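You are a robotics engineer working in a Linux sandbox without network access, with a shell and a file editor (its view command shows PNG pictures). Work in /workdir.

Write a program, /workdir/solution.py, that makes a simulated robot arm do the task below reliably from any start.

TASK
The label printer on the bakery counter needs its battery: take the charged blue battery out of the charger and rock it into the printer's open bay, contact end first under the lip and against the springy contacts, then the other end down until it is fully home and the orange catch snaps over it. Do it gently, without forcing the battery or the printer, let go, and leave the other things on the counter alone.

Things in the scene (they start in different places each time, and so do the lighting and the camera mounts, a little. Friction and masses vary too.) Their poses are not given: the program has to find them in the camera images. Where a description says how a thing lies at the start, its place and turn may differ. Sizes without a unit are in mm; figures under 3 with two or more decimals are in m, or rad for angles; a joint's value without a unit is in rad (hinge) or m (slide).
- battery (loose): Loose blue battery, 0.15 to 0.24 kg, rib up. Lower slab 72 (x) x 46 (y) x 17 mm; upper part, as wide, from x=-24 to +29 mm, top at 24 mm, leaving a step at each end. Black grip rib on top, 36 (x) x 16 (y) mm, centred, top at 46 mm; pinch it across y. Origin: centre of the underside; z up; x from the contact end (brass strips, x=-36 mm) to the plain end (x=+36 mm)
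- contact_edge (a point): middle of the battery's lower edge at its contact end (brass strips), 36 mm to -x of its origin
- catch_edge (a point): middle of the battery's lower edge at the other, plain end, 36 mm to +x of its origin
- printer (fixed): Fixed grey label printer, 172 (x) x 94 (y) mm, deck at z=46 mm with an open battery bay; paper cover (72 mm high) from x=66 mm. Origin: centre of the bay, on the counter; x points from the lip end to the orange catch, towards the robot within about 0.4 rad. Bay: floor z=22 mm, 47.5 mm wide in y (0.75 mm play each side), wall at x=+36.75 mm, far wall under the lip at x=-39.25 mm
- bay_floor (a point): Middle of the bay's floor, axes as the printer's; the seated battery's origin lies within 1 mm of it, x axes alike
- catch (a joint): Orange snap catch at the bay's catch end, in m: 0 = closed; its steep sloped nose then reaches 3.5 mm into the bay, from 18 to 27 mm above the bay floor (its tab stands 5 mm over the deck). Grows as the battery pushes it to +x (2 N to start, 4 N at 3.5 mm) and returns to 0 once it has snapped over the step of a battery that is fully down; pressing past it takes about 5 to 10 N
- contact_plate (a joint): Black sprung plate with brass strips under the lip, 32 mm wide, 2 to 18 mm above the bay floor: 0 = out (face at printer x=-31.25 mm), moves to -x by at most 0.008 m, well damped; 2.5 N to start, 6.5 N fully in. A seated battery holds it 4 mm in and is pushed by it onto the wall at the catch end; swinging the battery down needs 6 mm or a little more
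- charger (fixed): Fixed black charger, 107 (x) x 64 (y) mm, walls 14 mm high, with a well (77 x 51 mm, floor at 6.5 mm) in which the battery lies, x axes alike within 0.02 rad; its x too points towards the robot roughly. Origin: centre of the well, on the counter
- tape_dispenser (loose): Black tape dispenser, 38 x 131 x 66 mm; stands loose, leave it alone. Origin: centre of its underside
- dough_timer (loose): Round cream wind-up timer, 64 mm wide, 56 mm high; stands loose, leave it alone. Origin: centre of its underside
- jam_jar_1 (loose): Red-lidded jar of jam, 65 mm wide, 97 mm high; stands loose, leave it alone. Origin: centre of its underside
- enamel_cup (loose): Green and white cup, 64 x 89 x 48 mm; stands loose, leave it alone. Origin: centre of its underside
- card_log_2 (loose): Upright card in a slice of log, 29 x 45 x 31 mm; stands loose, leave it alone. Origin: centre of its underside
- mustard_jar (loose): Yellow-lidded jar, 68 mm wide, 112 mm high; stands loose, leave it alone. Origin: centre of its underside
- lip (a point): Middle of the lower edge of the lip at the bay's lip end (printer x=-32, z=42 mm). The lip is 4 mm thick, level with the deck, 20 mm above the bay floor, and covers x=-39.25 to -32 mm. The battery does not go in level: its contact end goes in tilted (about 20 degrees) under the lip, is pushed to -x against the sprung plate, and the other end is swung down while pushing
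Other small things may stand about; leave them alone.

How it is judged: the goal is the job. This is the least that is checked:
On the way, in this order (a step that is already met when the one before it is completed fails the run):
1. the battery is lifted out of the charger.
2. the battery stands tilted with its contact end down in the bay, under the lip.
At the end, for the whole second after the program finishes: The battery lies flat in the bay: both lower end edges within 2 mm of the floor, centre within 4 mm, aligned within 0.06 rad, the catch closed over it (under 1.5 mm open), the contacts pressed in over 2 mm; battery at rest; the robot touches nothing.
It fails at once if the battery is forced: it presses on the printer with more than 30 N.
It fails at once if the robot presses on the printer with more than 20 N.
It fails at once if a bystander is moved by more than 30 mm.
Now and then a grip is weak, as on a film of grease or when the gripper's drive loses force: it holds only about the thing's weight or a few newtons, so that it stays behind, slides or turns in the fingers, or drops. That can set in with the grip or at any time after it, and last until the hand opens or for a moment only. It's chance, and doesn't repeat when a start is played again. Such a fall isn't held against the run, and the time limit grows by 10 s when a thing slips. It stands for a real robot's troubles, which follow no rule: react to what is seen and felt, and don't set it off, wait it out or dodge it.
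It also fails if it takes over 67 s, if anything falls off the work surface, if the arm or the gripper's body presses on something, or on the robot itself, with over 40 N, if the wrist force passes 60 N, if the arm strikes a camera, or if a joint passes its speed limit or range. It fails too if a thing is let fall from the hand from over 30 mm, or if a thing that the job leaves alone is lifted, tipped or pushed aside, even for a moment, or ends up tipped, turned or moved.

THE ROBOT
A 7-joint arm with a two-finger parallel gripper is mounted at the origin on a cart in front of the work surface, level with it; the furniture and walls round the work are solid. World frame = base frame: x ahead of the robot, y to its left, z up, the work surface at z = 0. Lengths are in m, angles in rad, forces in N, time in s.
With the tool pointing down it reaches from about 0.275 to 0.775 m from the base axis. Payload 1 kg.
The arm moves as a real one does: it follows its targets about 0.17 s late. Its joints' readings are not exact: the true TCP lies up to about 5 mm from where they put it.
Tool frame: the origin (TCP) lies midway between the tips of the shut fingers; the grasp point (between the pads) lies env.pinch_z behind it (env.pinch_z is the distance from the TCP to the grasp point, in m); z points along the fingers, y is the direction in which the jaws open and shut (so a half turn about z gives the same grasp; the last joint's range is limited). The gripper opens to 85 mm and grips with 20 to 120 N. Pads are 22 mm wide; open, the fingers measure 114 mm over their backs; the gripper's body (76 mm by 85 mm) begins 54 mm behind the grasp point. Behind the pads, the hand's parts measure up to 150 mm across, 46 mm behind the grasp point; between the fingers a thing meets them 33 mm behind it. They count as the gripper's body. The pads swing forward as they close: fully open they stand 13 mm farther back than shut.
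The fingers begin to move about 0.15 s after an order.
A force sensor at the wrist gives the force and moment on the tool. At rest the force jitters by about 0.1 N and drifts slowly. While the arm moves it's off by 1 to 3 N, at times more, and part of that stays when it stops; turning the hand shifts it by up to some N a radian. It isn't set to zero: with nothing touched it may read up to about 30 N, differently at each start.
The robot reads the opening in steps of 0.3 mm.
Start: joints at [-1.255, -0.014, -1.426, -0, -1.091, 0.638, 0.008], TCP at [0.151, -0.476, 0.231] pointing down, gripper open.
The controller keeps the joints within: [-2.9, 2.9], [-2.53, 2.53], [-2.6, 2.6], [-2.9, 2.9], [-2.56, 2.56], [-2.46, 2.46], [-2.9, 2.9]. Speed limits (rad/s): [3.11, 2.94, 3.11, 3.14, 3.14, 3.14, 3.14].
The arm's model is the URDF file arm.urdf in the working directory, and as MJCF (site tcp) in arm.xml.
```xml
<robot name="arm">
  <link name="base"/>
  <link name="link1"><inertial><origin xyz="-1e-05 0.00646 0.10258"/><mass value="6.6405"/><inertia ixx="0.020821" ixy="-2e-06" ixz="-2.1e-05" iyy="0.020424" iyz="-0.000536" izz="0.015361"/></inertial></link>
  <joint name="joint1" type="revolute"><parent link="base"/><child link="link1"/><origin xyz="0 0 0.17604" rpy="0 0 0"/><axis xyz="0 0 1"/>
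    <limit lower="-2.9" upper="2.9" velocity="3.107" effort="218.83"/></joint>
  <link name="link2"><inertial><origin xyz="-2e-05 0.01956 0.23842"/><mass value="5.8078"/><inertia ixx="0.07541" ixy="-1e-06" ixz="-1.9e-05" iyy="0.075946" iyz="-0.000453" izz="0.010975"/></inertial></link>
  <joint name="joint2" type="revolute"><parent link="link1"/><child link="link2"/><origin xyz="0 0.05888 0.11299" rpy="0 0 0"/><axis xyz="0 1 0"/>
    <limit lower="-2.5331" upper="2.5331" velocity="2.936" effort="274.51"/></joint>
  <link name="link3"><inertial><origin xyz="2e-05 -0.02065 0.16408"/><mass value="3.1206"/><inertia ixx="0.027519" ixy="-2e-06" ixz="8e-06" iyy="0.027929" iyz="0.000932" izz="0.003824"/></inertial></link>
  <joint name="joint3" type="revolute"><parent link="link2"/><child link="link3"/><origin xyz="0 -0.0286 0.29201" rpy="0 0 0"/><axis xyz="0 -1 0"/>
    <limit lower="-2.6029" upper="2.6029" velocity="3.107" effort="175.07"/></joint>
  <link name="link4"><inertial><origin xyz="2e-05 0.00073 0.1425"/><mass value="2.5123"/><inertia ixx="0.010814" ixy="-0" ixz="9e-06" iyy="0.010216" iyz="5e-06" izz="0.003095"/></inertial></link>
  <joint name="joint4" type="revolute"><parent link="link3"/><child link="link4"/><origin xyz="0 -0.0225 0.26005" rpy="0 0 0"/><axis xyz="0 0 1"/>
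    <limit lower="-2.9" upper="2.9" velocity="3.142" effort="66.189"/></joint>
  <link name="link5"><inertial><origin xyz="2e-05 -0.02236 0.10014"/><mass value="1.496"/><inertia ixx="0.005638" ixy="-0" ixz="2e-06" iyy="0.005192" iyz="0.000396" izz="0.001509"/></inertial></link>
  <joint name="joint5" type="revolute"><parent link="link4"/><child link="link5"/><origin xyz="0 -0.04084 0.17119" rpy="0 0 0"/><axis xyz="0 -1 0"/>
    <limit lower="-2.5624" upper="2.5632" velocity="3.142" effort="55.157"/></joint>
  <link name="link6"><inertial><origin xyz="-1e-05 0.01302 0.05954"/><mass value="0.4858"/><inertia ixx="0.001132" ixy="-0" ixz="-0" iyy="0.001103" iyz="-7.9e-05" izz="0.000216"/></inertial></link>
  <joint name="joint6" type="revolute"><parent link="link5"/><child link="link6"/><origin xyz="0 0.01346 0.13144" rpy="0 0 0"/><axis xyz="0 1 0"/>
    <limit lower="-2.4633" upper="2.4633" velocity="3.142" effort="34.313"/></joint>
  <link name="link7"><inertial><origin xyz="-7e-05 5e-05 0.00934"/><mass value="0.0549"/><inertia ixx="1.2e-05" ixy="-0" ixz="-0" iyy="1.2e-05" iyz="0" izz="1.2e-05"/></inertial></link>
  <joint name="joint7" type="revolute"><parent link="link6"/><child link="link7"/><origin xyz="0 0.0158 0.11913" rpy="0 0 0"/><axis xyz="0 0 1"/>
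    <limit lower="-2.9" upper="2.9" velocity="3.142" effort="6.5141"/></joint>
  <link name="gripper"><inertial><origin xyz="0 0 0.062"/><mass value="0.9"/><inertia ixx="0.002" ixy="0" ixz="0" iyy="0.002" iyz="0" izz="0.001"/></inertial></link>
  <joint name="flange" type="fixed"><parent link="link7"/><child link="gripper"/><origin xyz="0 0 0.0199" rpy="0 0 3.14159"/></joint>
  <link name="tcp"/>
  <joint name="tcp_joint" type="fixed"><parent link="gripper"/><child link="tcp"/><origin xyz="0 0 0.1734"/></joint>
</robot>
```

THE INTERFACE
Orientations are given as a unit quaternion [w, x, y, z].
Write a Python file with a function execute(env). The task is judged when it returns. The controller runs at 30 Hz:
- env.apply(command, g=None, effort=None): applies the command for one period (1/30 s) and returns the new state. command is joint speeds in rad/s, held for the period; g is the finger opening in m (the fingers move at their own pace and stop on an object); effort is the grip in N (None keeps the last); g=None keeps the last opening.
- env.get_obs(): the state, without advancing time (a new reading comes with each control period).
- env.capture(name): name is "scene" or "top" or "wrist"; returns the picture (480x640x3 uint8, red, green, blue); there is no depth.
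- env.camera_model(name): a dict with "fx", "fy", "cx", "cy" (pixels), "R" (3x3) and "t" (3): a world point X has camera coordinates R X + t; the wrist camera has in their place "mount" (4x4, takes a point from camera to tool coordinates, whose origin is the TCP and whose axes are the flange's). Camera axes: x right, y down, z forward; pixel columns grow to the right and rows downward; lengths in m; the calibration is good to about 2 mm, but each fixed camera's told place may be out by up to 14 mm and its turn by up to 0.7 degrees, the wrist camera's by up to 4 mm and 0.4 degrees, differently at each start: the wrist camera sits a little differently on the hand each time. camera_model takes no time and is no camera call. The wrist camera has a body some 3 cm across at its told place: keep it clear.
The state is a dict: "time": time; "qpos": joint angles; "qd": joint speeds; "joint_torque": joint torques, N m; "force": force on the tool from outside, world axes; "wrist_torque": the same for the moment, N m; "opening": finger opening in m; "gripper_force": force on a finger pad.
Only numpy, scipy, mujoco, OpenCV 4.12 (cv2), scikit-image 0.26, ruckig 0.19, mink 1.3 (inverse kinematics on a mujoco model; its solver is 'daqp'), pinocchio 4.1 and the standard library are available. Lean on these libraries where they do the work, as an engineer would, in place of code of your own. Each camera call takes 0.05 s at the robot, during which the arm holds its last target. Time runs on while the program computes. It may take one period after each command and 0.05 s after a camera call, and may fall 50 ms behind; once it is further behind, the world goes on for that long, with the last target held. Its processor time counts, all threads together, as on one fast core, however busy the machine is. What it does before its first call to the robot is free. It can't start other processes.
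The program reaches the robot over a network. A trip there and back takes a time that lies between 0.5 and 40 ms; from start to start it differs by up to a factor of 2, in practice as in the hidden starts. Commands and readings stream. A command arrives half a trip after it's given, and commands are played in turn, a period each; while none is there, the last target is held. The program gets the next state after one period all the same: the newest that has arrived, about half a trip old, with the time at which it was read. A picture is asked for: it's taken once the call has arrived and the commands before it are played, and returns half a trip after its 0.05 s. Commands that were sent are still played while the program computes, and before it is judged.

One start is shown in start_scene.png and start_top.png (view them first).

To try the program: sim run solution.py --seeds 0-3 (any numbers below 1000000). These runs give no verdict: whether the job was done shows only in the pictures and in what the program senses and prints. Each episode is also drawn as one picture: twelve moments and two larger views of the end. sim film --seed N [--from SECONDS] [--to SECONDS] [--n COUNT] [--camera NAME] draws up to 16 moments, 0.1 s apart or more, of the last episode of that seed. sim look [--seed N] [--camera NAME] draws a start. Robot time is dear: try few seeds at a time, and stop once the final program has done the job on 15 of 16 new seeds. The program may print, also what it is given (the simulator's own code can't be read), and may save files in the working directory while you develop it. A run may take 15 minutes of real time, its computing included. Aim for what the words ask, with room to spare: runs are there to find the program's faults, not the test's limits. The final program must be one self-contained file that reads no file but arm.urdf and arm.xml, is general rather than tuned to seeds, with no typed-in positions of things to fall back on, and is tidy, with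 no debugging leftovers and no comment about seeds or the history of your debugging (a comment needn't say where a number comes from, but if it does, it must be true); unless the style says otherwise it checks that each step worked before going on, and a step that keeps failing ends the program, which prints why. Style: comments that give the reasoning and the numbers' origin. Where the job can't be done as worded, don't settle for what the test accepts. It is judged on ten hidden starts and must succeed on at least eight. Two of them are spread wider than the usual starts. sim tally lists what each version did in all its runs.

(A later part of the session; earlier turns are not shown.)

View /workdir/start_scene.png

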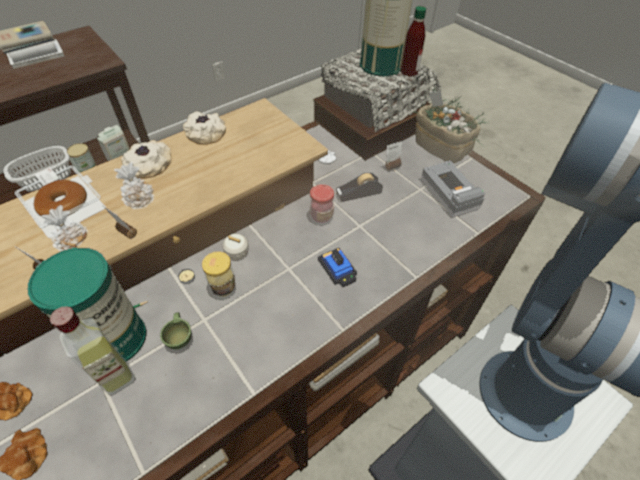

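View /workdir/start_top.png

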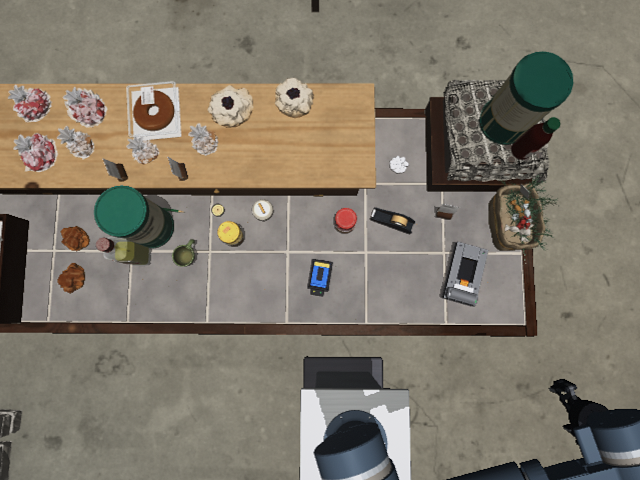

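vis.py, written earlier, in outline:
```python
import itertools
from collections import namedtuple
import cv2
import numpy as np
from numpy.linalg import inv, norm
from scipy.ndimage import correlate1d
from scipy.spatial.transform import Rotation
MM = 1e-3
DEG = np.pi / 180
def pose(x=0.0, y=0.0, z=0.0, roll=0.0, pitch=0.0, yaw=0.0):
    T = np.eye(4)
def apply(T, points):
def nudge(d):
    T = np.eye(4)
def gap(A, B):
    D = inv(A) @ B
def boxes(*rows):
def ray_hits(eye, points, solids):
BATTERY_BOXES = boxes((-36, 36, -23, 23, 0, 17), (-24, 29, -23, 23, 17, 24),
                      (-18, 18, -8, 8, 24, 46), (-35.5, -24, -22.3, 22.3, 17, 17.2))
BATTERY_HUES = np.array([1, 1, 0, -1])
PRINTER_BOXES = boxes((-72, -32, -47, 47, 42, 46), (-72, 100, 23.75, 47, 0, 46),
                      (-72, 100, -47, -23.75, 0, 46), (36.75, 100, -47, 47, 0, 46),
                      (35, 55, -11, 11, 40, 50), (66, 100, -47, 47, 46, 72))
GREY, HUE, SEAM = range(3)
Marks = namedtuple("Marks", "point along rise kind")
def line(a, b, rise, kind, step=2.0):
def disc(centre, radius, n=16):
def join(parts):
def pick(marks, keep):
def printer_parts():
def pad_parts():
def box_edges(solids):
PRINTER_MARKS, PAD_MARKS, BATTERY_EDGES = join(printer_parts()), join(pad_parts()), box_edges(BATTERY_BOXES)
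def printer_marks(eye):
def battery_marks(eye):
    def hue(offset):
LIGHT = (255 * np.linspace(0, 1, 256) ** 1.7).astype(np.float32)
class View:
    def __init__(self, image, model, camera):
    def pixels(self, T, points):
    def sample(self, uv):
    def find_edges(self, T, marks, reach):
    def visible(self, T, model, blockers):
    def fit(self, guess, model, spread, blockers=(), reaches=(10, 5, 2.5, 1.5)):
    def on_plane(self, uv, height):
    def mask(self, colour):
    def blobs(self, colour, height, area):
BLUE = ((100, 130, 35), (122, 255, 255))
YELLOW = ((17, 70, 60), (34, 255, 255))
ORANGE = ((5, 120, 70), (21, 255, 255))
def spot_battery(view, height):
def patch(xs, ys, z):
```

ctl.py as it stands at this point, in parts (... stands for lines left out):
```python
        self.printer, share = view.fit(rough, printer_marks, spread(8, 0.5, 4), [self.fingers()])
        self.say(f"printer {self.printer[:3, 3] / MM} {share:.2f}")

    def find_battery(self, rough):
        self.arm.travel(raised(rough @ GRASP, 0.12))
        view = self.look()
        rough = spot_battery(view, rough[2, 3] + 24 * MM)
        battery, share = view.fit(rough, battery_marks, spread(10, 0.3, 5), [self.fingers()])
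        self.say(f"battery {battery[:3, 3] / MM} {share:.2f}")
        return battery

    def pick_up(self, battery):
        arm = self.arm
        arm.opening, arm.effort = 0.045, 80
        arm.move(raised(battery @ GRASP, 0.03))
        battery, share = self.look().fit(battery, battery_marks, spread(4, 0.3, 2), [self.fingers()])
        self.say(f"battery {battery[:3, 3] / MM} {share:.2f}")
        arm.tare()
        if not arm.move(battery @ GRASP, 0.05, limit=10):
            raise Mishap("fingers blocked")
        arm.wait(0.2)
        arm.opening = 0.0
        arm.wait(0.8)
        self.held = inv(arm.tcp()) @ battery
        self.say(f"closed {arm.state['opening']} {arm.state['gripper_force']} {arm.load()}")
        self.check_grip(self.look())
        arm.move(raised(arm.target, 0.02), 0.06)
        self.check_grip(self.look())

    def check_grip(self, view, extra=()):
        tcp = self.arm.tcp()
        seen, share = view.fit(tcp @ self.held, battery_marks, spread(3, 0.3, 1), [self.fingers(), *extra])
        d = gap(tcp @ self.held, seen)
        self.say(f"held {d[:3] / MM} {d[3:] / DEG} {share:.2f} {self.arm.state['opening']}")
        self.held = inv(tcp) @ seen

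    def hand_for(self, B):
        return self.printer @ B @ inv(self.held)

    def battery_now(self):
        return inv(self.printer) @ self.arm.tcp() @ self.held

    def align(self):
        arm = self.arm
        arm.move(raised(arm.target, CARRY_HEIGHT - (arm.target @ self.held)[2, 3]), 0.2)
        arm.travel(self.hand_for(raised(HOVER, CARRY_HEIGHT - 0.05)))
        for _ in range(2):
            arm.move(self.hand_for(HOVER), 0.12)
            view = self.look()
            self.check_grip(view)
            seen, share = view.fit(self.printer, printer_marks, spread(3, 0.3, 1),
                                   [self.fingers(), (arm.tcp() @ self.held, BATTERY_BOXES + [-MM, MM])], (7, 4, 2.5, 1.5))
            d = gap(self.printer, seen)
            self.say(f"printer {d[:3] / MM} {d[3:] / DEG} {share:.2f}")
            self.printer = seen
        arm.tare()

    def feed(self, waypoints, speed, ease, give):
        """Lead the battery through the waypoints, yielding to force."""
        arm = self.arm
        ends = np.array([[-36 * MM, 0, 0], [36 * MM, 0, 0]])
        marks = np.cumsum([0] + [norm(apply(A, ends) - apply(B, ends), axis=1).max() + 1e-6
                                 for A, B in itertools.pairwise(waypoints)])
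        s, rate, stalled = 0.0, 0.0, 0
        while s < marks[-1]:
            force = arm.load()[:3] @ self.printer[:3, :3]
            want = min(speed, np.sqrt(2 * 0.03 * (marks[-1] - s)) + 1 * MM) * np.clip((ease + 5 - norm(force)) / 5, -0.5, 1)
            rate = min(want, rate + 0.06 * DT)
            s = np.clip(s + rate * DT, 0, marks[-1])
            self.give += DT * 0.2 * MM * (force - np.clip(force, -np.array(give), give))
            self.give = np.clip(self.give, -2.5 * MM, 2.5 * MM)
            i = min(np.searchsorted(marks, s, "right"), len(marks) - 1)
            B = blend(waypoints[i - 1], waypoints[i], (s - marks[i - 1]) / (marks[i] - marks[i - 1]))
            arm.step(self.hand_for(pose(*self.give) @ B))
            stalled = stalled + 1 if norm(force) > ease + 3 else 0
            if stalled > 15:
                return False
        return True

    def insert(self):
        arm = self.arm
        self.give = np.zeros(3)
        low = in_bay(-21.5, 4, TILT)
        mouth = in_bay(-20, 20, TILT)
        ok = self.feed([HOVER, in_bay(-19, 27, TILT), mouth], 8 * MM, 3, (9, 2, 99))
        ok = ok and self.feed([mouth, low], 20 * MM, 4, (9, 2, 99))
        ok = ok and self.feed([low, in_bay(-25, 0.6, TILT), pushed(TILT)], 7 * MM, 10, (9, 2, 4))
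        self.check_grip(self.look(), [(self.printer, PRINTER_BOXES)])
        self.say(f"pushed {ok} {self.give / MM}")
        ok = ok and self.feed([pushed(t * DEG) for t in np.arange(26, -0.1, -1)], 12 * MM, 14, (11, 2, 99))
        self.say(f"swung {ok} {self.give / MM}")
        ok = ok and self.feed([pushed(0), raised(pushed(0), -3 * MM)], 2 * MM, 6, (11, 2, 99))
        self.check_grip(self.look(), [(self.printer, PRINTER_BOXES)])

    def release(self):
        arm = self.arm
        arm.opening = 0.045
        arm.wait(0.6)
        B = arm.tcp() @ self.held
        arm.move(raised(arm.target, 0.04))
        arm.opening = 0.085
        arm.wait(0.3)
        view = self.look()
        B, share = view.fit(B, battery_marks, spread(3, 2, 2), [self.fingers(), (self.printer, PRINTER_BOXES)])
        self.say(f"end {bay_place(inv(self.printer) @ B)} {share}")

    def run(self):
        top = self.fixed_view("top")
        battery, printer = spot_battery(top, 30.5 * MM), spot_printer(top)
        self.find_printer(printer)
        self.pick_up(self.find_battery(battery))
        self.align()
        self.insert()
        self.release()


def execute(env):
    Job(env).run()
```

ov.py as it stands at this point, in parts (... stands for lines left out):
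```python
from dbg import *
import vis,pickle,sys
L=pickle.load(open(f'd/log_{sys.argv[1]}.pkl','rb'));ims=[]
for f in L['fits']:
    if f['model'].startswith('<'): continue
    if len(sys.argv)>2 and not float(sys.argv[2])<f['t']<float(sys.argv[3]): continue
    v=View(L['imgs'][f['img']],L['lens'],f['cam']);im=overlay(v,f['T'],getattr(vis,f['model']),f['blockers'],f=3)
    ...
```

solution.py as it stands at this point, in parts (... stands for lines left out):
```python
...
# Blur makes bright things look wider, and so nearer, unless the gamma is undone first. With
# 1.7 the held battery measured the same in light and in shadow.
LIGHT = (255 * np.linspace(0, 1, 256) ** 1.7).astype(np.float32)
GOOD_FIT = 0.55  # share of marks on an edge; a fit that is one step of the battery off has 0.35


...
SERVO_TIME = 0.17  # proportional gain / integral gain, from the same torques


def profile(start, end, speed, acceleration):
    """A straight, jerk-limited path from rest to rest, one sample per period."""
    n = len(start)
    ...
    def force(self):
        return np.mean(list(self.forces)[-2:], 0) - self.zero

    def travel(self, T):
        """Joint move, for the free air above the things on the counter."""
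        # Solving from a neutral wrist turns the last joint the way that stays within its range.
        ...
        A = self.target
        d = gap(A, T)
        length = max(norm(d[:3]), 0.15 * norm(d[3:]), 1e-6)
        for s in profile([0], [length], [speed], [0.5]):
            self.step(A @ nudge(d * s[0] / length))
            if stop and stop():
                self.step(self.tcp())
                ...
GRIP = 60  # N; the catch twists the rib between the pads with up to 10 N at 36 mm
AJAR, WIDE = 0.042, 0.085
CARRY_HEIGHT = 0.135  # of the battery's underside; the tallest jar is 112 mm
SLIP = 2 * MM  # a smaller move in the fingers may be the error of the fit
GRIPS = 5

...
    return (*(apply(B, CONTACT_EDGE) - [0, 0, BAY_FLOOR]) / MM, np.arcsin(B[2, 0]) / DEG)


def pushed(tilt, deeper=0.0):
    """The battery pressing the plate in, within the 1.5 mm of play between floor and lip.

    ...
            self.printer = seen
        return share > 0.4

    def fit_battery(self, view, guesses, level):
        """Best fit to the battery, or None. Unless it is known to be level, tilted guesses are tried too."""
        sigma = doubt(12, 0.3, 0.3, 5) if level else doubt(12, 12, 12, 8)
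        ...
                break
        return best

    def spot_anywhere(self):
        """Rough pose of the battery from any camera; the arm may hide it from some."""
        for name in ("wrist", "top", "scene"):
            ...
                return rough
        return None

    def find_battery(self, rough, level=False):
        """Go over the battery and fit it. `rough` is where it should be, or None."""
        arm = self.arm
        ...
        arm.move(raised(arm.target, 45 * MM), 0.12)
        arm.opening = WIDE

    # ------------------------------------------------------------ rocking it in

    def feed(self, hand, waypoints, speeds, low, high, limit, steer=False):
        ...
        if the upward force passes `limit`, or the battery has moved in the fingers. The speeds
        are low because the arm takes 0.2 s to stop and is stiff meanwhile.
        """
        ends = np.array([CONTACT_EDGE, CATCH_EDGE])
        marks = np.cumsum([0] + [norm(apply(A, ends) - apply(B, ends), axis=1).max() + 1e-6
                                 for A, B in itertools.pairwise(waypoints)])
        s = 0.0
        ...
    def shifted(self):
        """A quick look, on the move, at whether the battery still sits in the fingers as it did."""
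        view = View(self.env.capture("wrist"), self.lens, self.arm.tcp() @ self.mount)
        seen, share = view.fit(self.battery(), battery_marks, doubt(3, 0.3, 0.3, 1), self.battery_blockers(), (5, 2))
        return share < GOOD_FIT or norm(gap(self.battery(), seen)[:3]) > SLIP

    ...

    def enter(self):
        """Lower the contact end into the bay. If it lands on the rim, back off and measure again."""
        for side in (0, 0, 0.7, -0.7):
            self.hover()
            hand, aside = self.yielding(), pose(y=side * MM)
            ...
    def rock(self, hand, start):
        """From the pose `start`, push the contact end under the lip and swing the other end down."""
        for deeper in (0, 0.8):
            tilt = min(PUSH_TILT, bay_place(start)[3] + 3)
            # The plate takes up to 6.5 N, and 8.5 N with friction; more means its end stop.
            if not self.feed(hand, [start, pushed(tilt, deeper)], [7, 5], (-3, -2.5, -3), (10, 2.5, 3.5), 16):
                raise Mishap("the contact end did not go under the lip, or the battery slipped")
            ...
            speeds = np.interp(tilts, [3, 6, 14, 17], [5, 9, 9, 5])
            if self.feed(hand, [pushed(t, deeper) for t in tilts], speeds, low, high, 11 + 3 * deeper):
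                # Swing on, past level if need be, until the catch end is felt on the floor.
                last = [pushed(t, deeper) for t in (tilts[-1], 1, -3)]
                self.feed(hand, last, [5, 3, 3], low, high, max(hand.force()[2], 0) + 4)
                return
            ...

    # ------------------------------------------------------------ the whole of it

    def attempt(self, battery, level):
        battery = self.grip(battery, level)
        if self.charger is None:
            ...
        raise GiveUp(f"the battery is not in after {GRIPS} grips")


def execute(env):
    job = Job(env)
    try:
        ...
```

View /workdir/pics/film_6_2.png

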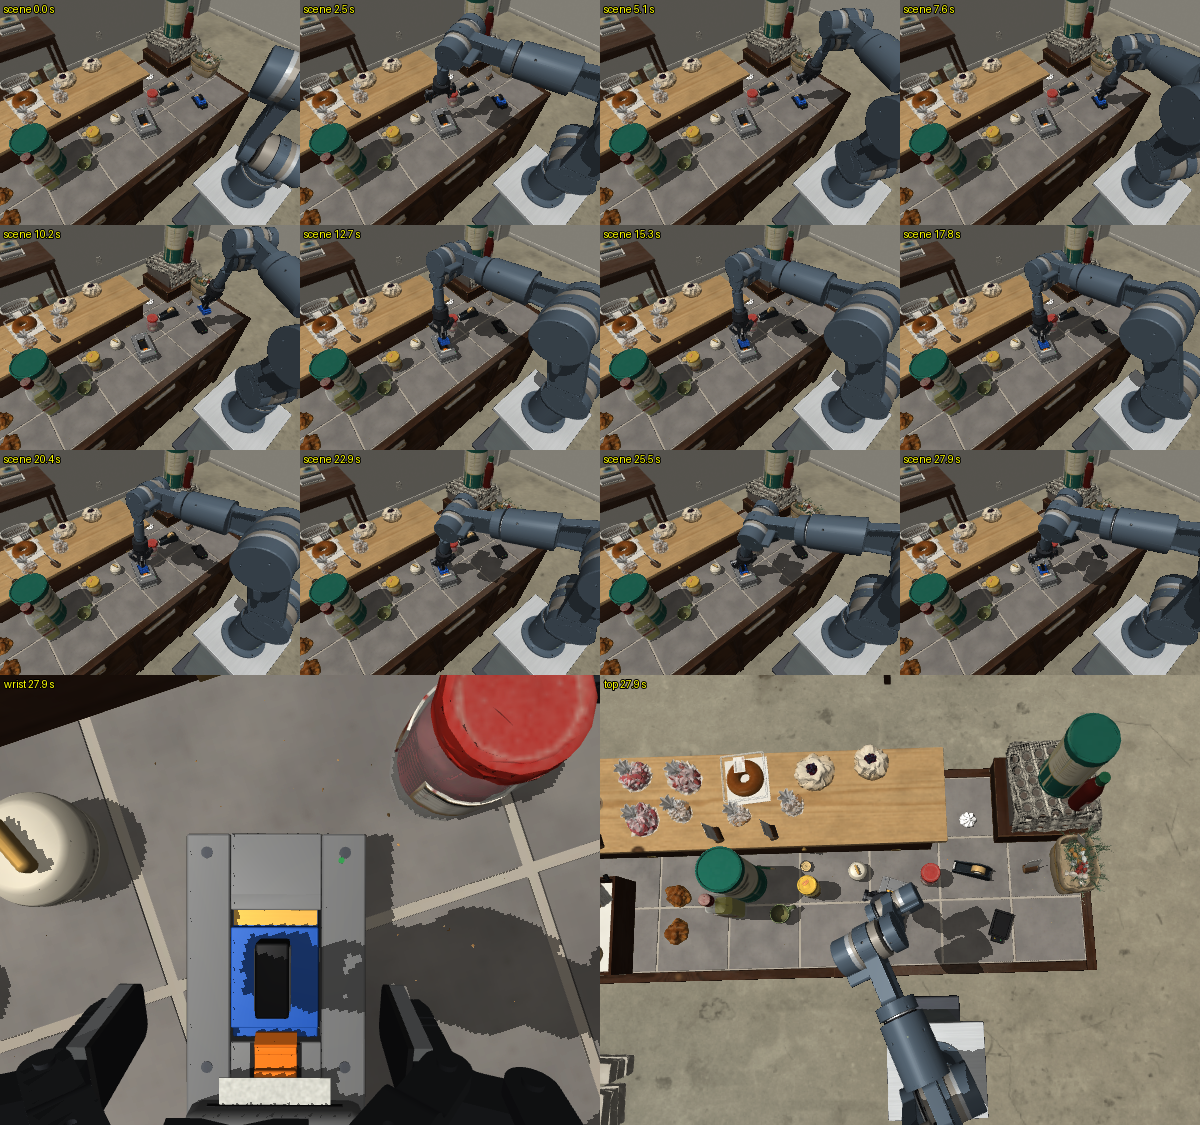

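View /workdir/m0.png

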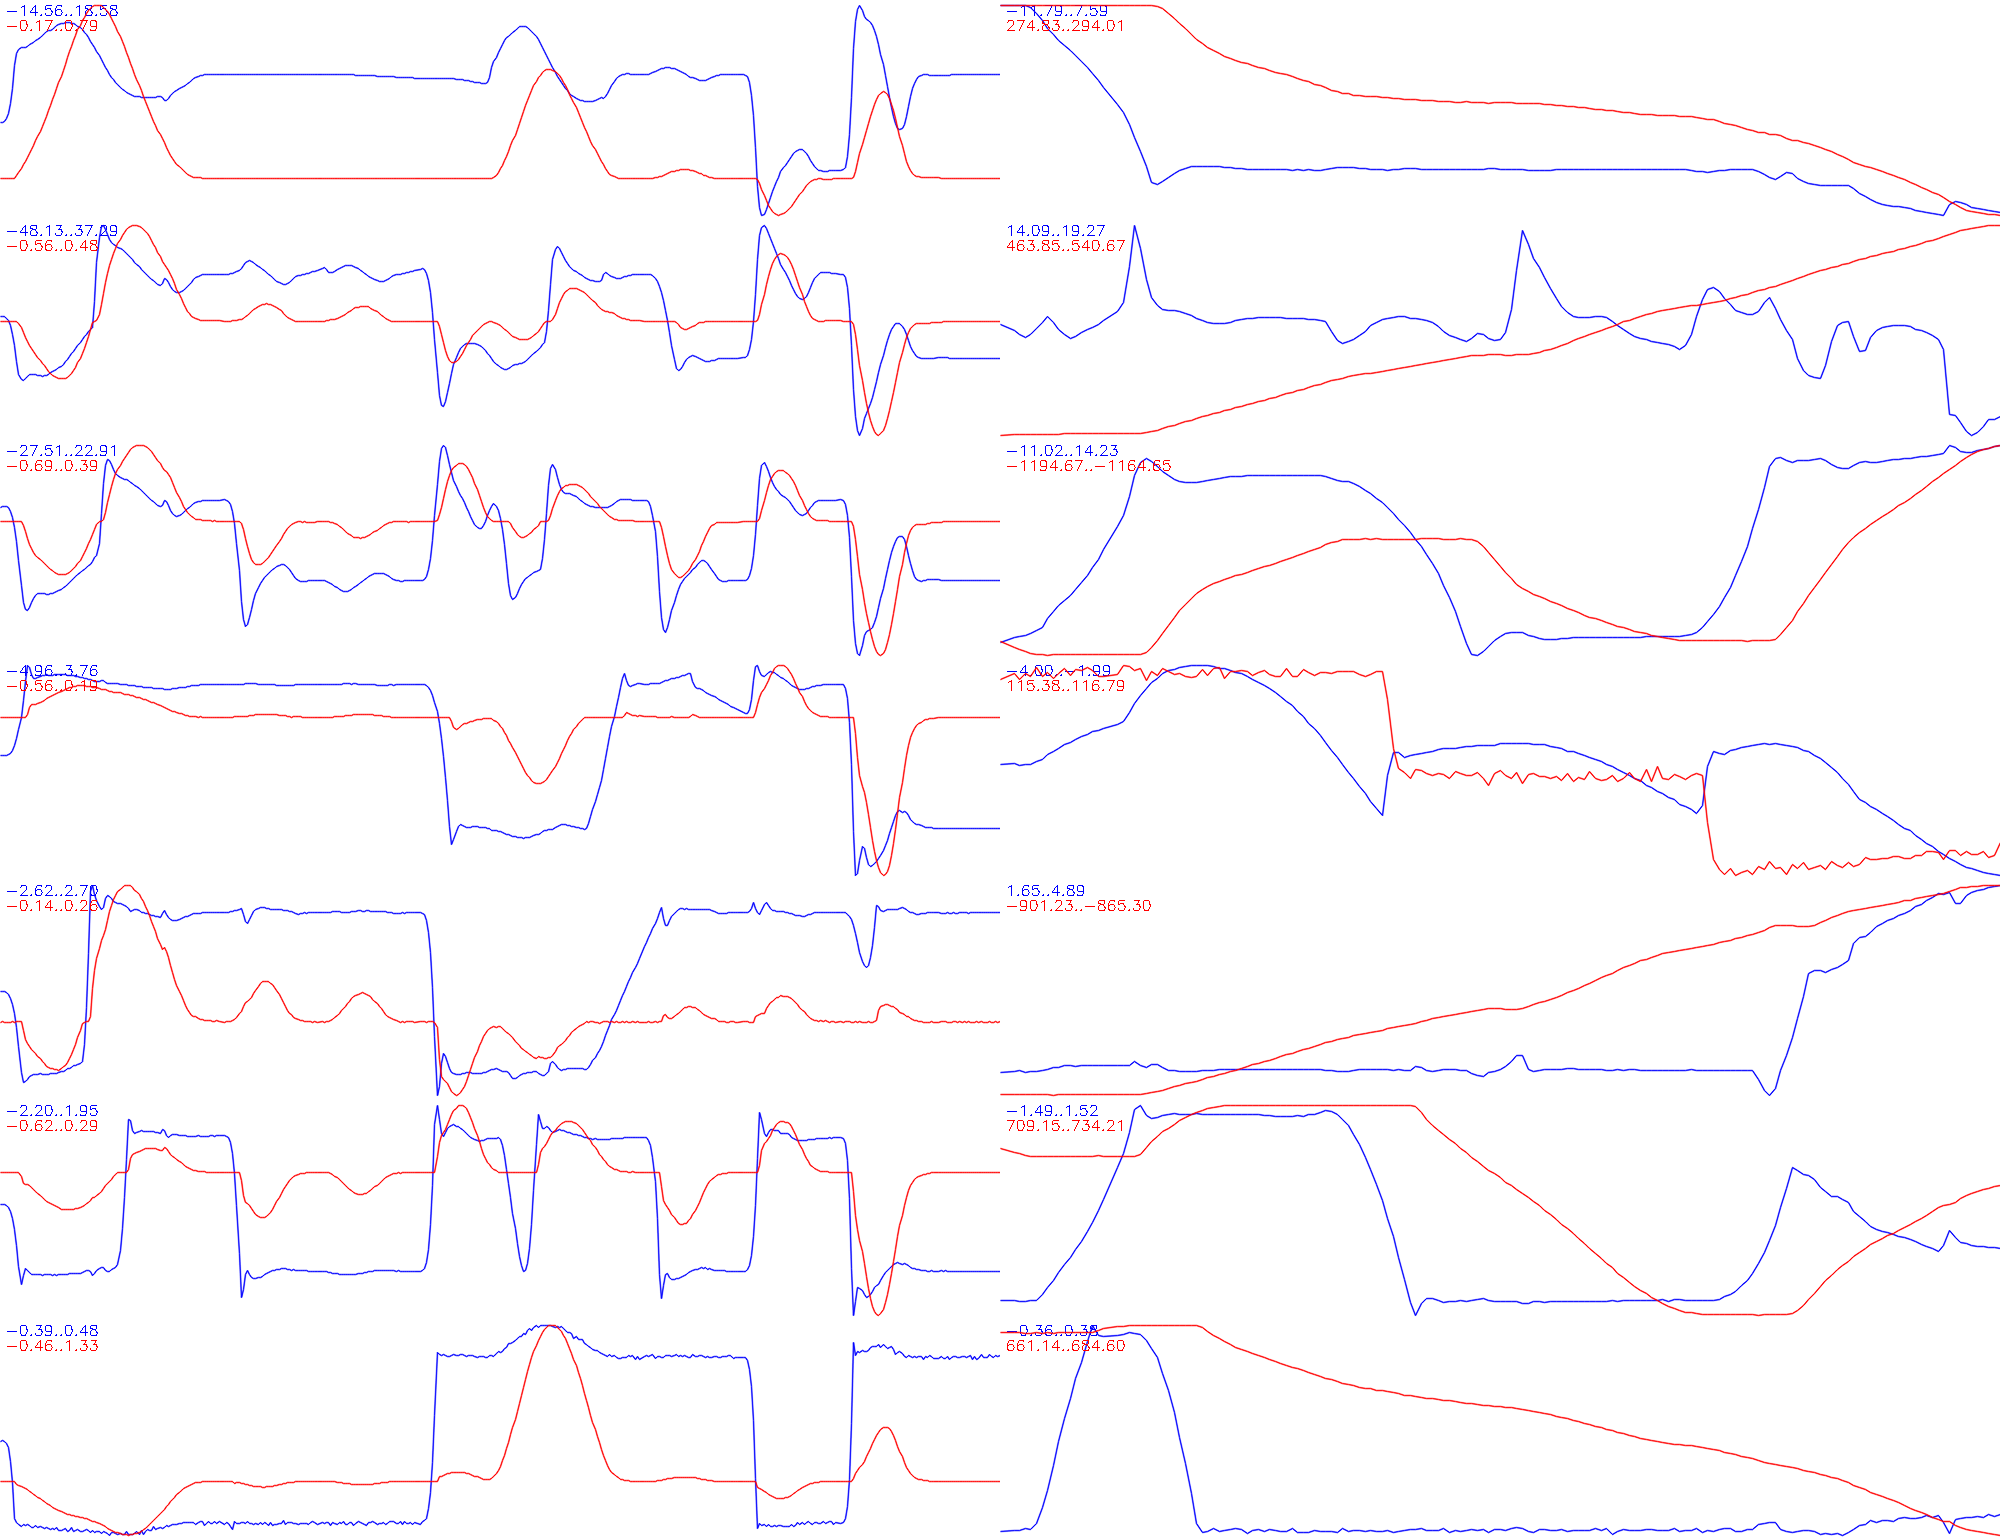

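```bash
cd /workdir; python - <<'E'
s=open('solution.py').read()
def rep(a,b):
    global s
    assert s.count(a)==1,(s.count(a),a);s=s.replace(a,b)
def between(a,b,new):
    global s
    i=s.index(a);j=s.index(b,i);s=s[:i]+new+s[j:]
between("    def travel(","    def move(",'''    def joints_for(self, T):
        # Solving from a neutral wrist turns the last joint the way that stays within its range.
        q = self.solve(T, np.r_[np.arctan2(T[1, 3], T[0, 3]), self.home[1:6], 0], 30)
        miss = gap(self.forward(q), T)
        if norm(miss[:3]) > 2 * MM or norm(miss[3:]) > 2 * DEG:
            raise GiveUp(f"the arm cannot turn the hand as needed at {T[:3, 3].round(3)}")
        return q

    def travel(self, T, radius=np.inf):
        """Joint move through free air, bowed so that halfway the TCP is within `radius` of the base."""
        start, goal = self.q, self.joints_for(T)
        middle = (start + goal) / 2
        via = self.forward(middle)
        way = norm(T[:2, 3] - self.target[:2, 3])
        via[:2, 3] *= 1 - np.clip(norm(via[:2, 3]) - radius, 0, way / 3) / norm(via[:2, 3])
        via[2, 3] = (T[2, 3] + self.target[2, 3]) / 2
        bow = self.solve(via, middle, 5) - middle
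        # The path's length is that of the joint that goes farthest, there and back for the bow.
        length = np.max((np.abs(goal - start) + 4 * np.abs(bow)) / [1, 1, 1, 1, 1, 1, 1.7]) + 1e-6
        for u in profile(length, 1.1, 1.8):
            self.send(start + u * (goal - start) + 4 * u * (1 - u) * bow)
        self.target = T

''')
between("def profile(","class Arm",'''def profile(length, speed, acceleration):
    """The share of a path that is done after each period of a jerk-limited move from rest to rest."""
    plan, trajectory = ruckig.InputParameter(1), ruckig.Trajectory(1)
    plan.current_position, plan.target_position = [0.0], [length]
    plan.max_velocity, plan.max_acceleration, plan.max_jerk = [speed], [acceleration], [8 * acceleration]
    ruckig.Ruckig(1).calculate(plan, trajectory)
    times = np.minimum(np.arange(DT, trajectory.duration + DT, DT), trajectory.duration)
    return [trajectory.at_time(t)[0][0] / length for t in times]


''')
rep('''        for s in profile([0], [length], [speed], [0.5]):
            self.step(A @ nudge(d * s[0] / length))''','''        for u in profile(length, speed, 0.5):
            self.step(A @ nudge(d * u))''')
between("    def fit_battery(","    def spot_anywhere",'''    def fit_battery(self, view, guesses):
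        """Best fit to the battery, or None. After a fall it may lean, so tilted guesses are tried too."""
        best, most = None, GOOD_FIT
        for (roll, pitch), guess in itertools.product([(0, 0), (0, -22), (0, 18), (18, 0), (-18, 0)], guesses):
            guess = guess @ pose(z=24 * MM, roll=roll * DEG, pitch=pitch * DEG) @ pose(z=-24 * MM)
            seen, share = view.fit(guess, battery_marks, doubt(12, 12, 12, 8), self.battery_blockers(),
                                   (12, 8, 5, 2.5, 1.5))
            if share > most:
                best, most = seen, share
            if most > SURE_FIT:
                break
        return best

''')
between("    def find_battery(","    # ------------------------------------------------------------ rocking",'''    def find_battery(self, rough):
        """Go over the battery and fit it; `rough` is where it should be, or None. Returns view and pose."""
        arm = self.arm
        for _ in range(3):
            self.rise()
            if rough is None:
                rough = self.spot_anywhere()
            if rough is None:
                arm.travel(arm.forward(arm.home))
                rough = self.spot_anywhere()
            if rough is None:
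                break
            arm.travel(pose(*rough[:2, 3], CARRY_HEIGHT, yaw=np.arctan2(rough[1, 0], rough[0, 0])) @ GRASP)
            view = self.look()
            spots = [spot for floor in (CHARGER_FLOOR, DECK) if (spot := spot_battery(view, floor)) is not None]
            battery = self.fit_battery(view, spots)
            if battery is not None:
                return view, battery
            rough = spots[0] if spots else None
        raise GiveUp("the battery is not to be seen lying rib up")

    def find_again(self, expected):
        """Look for the battery where it was let go, and failing that everywhere."""
        if expected is not None:
            view = self.look()
            spot = spot_battery(view, expected[2, 3])
            battery = self.fit_battery(view, [expected] if spot is None else [expected, spot])
            if battery is not None:
                return view, battery
        return self.find_battery(None)

    # ------------------------------------------------------------ gripping and carrying

    def dropped(self):
        return self.arm.state["opening"] < 0.010  # the rib is 16 mm wide

    def battery(self):
        return self.arm.tcp() @ self.held

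    def hand_for(self, B):
        """The TCP pose that puts the held battery at B in the printer's frame."""
        return self.printer @ B @ inv(self.held)

    def rise(self):
        climb = CARRY_HEIGHT + GRASP[2, 3] - self.arm.target[2, 3]
        if climb > 5 * MM:
            self.arm.move(raised(self.arm.target, climb), 0.2)

    def grip(self, battery):
        """Measure the battery again from close by and pinch its rib. Returns its pose."""
        arm = self.arm
        arm.opening, arm.effort = AJAR, GRIP
        arm.move(battery @ pose(z=35 * MM) @ GRASP, 0.15)
        battery, share = self.look().fit(battery, battery_marks, doubt(4, 2, 4, 2), self.battery_blockers())
        if share < GOOD_FIT:
            raise Mishap("the battery is not where it was seen")
        arm.tare()
        if not arm.move(battery @ GRASP, 0.05, lambda: norm(arm.force()) > 7):
            raise Mishap("the fingers met something on the way to the rib")
        arm.wait(0.2)
        # The pads swing forward as they close and press the battery down.
        arm.opening = 0.0
        hand = Yielding(arm, battery[:3, :3], np.zeros(3))
        for _ in range(round(0.6 / DT)):
            hand.step(battery @ GRASP, -3, 3)
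        if self.dropped() or arm.state["opening"] > 0.019:
            raise Mishap("the fingers did not close on the rib")
        if arm.state["gripper_force"] < GRIP / 2:
            raise Mishap("the grip is weak")
        self.held = inv(arm.tcp()) @ battery
        return battery

    def fit_held(self, view, guess, reaches):
        # The pads leave the battery free only to slide along them and to turn about their normal.
        return view.fit(guess, battery_marks, doubt(5, 0.3, 5, 1), self.battery_blockers(), reaches)

    def slip(self, view):
        """How far the battery has moved in the fingers, inf if it is lost. Updates self.held."""
        if self.dropped():
            return np.inf
        before = self.battery()
        seen, share = self.fit_held(view, before, (6, 3, 1.5))
        for pitch in (0, -10, 10, -22, 22):
            if share > SURE_FIT:
                break
            guess = before @ pose(z=38 * MM, pitch=pitch * DEG) @ pose(z=-38 * MM)
            seen, share = max((seen, share), self.fit_held(view, guess, (24, 12, 6, 3, 1.5)), key=lambda fit: fit[1])
        if share < GOOD_FIT:
            return np.inf
        self.held = inv(self.arm.tcp()) @ seen
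        return moved(before, seen)

    def set_down(self, floor):
        """Lower the battery until it touches, which should be at the height `floor`."""
        arm = self.arm
        end = raised(arm.target, floor - lowest(arm.target @ self.held) - MM)
        if arm.target[2, 3] > end[2, 3] + 20 * MM:
            arm.move(raised(end, 20 * MM), 0.12, self.dropped)
            arm.settle()
        arm.tare()
        arm.move(end, 0.009, lambda: self.dropped() or norm(arm.force()) > 4)

    def lift(self, battery):
        """Lift 15 mm, which clears the charger's walls, and see that the battery has come along."""
        arm = self.arm
        if not arm.move(raised(arm.target, 15 * MM), 0.03, lambda: arm.force()[2] < -12):
            raise Mishap("the battery is caught")
        if self.slip(self.look()) > 1.5 * SLIP:
            self.set_down(lowest(battery))
            raise Mishap("the battery slipped as it was lifted")

    def put_back(self, why):
        """Return a badly held battery to the charger, the one place that is known to be free."""
        if not self.dropped():
            self.rise()
            hand = raised(self.charger @ GRASP, CARRY_HEIGHT - CHARGER_FLOOR)
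            hand[:2, 3] += (self.charger - hand @ self.held)[:2, 3]
            self.arm.travel(hand, CARRY_RADIUS)
            self.slip(self.look())
            self.set_down(lowest(self.charger))
        raise Mishap(why)

    def check_carried(self, view):
        """A battery that has moved a little can go on; one that hangs low or askew cannot."""
        lost = self.slip(view) == np.inf
        off = gap(GRASP, inv(self.held))
        if lost or norm(off[:3]) > 6 * MM or norm(off[3:]) > 8 * DEG:
            self.put_back("the battery slipped on the way")

    def carry(self):
        self.rise()
        if not self.dropped():
            self.arm.travel(self.hand_for(raised(entry(60), CARRY_HEIGHT - BAY_FLOOR - 60 * MM)), CARRY_RADIUS)
        self.check_carried(self.look())

    def hover(self):
        """Bring the battery over the bay, and measure both in one picture."""
        arm = self.arm
        for _ in range(4):
            arm.move(self.hand_for(HOVER), 0.1, self.dropped)
            view = self.look()
            self.check_carried(view)
            if self.refit_printer(view, self.battery()) and moved(self.printer @ HOVER, self.battery()) < 2.5 * MM:
                arm.tare()
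                return
        self.put_back("the battery cannot be lined up with the bay")

    def let_go(self):
        arm = self.arm
        self.held = None
        arm.opening = AJAR
        arm.step(arm.tcp())
        arm.wait(0.5)
        arm.move(raised(arm.target, 45 * MM), 0.12)
        arm.opening = WIDE
        arm.wait(0.2)

''')
between("        ends = np.array([CONTACT_EDGE, CATCH_EDGE])\n        marks","        s = 0.0","        marks = np.cumsum([0] + [moved(A, B) + 1e-6 for A, B in itertools.pairwise(waypoints)])\n")
between("        seen, share = view.fit(self.battery(), battery_marks","    def here",'''        seen, share = self.fit_held(view, self.battery(), (5, 2))
        return share < GOOD_FIT or moved(self.battery(), seen) > SLIP

''')
rep("def pushed(tilt",'''def moved(A, B):
    """How far the battery's ends are apart in two poses, at most."""
    return max(norm(apply(A, end) - apply(B, end)) for end in (CONTACT_EDGE, CATCH_EDGE))


def lowest(B):
    """Height of the battery's lowest corner."""
    return B[2, 3] - 36 * MM * abs(B[2, 0]) - 23 * MM * abs(B[2, 1])


def pushed(tilt''')
rep("GOOD_FIT = 0.55  # share of marks on an edge; a fit that is one step of the battery off has 0.35","# Share of marks on an edge. True fits to the battery have 0.9, those a step off about 0.35.\nGOOD_FIT, SURE_FIT = 0.55, 0.85")
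rep("GRIPS = 5","GRIPS = 4")
rep("SLIP = 2 * MM","CARRY_RADIUS = 0.48  # the other things stand along the back of the counter: go round in front of them\nSLIP = 2 * MM")
rep("(0, 0, 0.7, -0.7)","(0, 0, 0.6, -0.6)")
rep("            tilt = min(PUSH_TILT, bay_place(start)[3] + 3)\n","""            # A catch end that rests on the catch or the wall (above 15 degrees) is lifted off it.
            tilt = bay_place(start)[3]
            tilt = min(PUSH_TILT, tilt + 3) if tilt > 15 else tilt
""")
rep("last = [pushed(t, deeper) for t in (tilts[-1], 1, -3)]","last = [pushed(t, deeper) for t in (tilts[-1], min(tilt, 1), min(tilt, 0) - 3)]")
between("    def attempt(","def execute",'''    def attempt(self, battery):
        battery = self.grip(battery)
        if self.charger is None:
            self.charger = battery
        if self.inside(battery):
            view = self.look()
            self.slip(view)
            self.refit_printer(view, self.battery())
            self.rock(self.yielding(), self.here())
        else:
            self.lift(battery)
            self.carry()
            self.rock(self.enter(), LANDED)

    def run(self):
        top = self.fixed_view("top")
        rough, printer = spot_battery(top, CHARGER_FLOOR), spot_printer(top)
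        if printer is None:
            printer = spot_printer(self.fixed_view("scene"))
        if printer is None:
            raise GiveUp("the printer is not to be seen")
        self.find_printer(printer)
        view, battery = self.find_battery(rough)
        for _ in range(GRIPS):
            try:
                self.attempt(battery)
            except Mishap as mishap:
                self.say(mishap)
            if self.held is not None:
                battery = None if self.dropped() else self.battery()
            self.let_go()
            view, battery = self.find_again(battery)
            if self.seated(view, battery):
                self.say("the battery is in and the catch is closed")
                return
        raise GiveUp(f"the battery is not in after {GRIPS} grips")


''')
open('solution.py','w').write(s)
s=open('ov.py').read()
s=s.replace("import vis,pickle,sys","import solution as vis,pickle,sys\nView=vis.View").replace("if f['model'].startswith('<'): continue","if f['model'].startswith('pad'): continue")
open('ov.py','w').write(s)
E
cat solution.py hook.py > dev.py; sim run dev.py --seeds 3-10
```

```text
seed 3: ran (30.35 s, 0.07 s of it while the program computed)
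  peaks (forces smoothed over 0.04 s; joint_speed as a share of its limit): {'wrist_N': 10.03, 'joint_speed': 0.5}
  printed:
    tag 9d63
      8.3 s    slip 1.29 [-0.67 -1.01  0.26] [-0.04  0.05 -0.1 ] op 14.6 gf 61
     29.0 s  contact edge at x = -34.6 mm, -1.8 mm up, tilt -0.2 deg, catch -0.4 mm open
     29.0 s  the battery is in and the catch is closed
    pa2:0.97 pr2:0.90 pr2:0.90 pr2:0.90 ba4:0.91 ba5:0.88 ba8:0.96 ba12:0.99 ba13:0.98 pr13:0.76 ba14:0.99 pr14:0.75 ba29:0.89 pr29:0.75
    peak (7.375, np.float64(10.641962090473822)) mount [ 0.13 -1.73  1.42]
seed 4: ran (30.9 s, 0.07 s of it while the program computed)
  peaks (forces smoothed over 0.04 s; joint_speed as a share of its limit): {'wrist_N': 7.96, 'joint_speed': 0.46}
  printed:
    tag d0bb
     29.5 s  contact edge at x = -35.0 mm, -1.5 mm up, tilt 0.0 deg, catch -0.4 mm open
     29.5 s  the battery is in and the catch is closed
    pa3:0.99 pr3:0.75 pr3:0.75 pr3:0.75 ba5:0.93 ba6:0.89 ba9:0.99 ba13:0.99 ba14:1.00 pr14:0.85 ba30:0.92 pr30:0.73
    peak (8.3333, np.float64(7.848741993731759)) mount [ 0.16 -0.06 -3.09]
seed 5: ran (31.01 s)
  peaks (forces smoothed over 0.04 s; joint_speed as a share of its limit): {'wrist_N': 9.59, 'joint_speed': 0.46}
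  printed:
    tag e851
     29.7 s  contact edge at x = -34.4 mm, -2.5 mm up, tilt -0.2 deg, catch -0.1 mm open
     29.7 s  the battery is in and the catch is closed
    pa2:1.00 pr2:0.78 pr2:0.78 pr2:0.78 ba4:0.89 ba6:0.89 ba8:0.98 ba13:0.98 ba14:0.98 pr14:0.97 ba15:0.98 pr15:0.94 ba30:0.86 pr30:0.82
    peak (7.375, np.float64(9.196789730976795)) mount [-0.64  1.82 -1.28]
seed 6: ran (29.86 s, 0.06 s of it while the program computed)
  peaks (forces smoothed over 0.04 s; joint_speed as a share of its limit): {'wrist_N': 7.62, 'joint_speed': 0.35}
  printed:
    tag d37f
     28.5 s  contact edge at x = -35.2 mm, -1.2 mm up, tilt 0.2 deg, catch -0.6 mm open
     28.5 s  the battery is in and the catch is closed
    pa3:1.00 pr3:0.76 pr3:0.76 pr3:0.77 ba5:0.97 ba6:0.89 ba9:0.97 ba12:0.98 ba14:0.98 pr14:0.92 ba28:0.90 pr28:0.86
    peak (8.0417, np.float64(7.630432223479437)) mount [-0.99 -2.44  2.49]
seed 7: ran (30.02 s, 0.05 s of it while the program computed)
  peaks (forces smoothed over 0.04 s; joint_speed as a share of its limit): {'wrist_N': 8.71, 'joint_speed': 0.34}
  printed:
    tag cd63
     28.7 s  contact edge at x = -34.2 mm, -1.7 mm up, tilt 0.1 deg, catch -0.1 mm open
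     28.7 s  the battery is in and the catch is closed
    pa2:0.99 pr2:0.87 pr2:0.87 pr2:0.87 ba4:0.98 ba5:0.90 ba8:0.95 ba12:1.00 ba13:0.99 pr13:0.88 ba14:0.99 pr14:0.86 ba29:0.86 pr29:0.80
    peak (7.3417, np.float64(8.821291607086058)) mount [ 1.36 -2.02  0.44]
seed 8: ran (35.79 s)
  peaks (forces smoothed over 0.04 s; joint_speed as a share of its limit): {'wrist_N': 9.99, 'joint_speed': 0.35}
  printed:
    tag d5be
      8.6 s    slip 2.48 [-2.15  0.63  0.01] [-0.01  1.58 -0.19] op 14.6 gf 60
     19.8 s  the contact end did not go under the lip, or the battery slipped
     34.5 s  contact edge at x = -35.0 mm, -0.6 mm up, tilt -0.4 deg, catch -0.4 mm open
     34.5 s  the battery is in and the catch is closed
    pa3:1.00 pr3:0.97 pr3:0.97 pr3:0.97 ba4:0.97 ba6:0.94 ba9:0.97 ba12:0.99 ba13:0.98 pr13:0.86 ba20:0.76 ba22:0.98 pr22:0.72 ba23:0.89 ba25:0.98 pr25:0.70 ba34:0.86 pr34:0.94
    peak (27.075, np.float64(8.817759339557423)) mount [ 1.78 -2.38 -0.18]
seed 9: ran (29.37 s)
  peaks (forces smoothed over 0.04 s; joint_speed as a share of its limit): {'wrist_N': 13.26, 'joint_speed': 0.35}
  printed:
    tag 8344
     28.1 s  contact edge at x = -34.8 mm, -2.1 mm up, tilt -0.3 deg, catch -0.1 mm open
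     28.1 s  the battery is in and the catch is closed
    pa2:1.00 pr2:0.77 pr2:0.78 pr2:0.77 ba4:0.92 ba5:0.90 ba8:0.99 ba11:0.97 ba13:0.97 pr13:0.82 ba13:0.97 pr13:0.84 ba22:0.84 ba28:0.88 pr28:0.91
    peak (7.1667, np.float64(12.829407373097725)) mount [-1.32 -1.78  0.54]
seed 10: ran (30.52 s, 0.07 s of it while the program computed)
  peaks (forces smoothed over 0.04 s; joint_speed as a share of its limit): {'wrist_N': 10.55, 'joint_speed': 0.53}
  printed:
    tag 9b82
     29.1 s  contact edge at x = -35.3 mm, -0.5 mm up, tilt 0.0 deg, catch -0.5 mm open
     29.1 s  the battery is in and the catch is closed
    pa3:1.00 pr3:0.86 pr3:0.86 pr3:0.86 ba5:0.95 ba6:0.90 ba9:0.99 ba13:0.99 ba14:0.99 pr14:0.90 ba29:0.98 pr29:0.79
    peak (8.0417, np.float64(11.097726475639057)) mount [ 2.75 -3.29 -2.67]
seed 3 drawn, picture: /workdir/pics/film_14_3.png
seed 4 drawn, picture: /workdir/pics/film_14_4.png
seed 5 drawn, picture: /workdir/pics/film_14_5.png
seed 6 drawn, picture: /workdir/pics/film_14_6.png
seed 7 drawn, picture: /workdir/pics/film_14_7.png
seed 8 drawn, picture: /workdir/pics/film_14_8.png
seed 9 drawn, picture: /workdir/pics/film_14_9.png
seed 10 drawn, picture: /workdir/pics/film_14_10.png
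8 run
```

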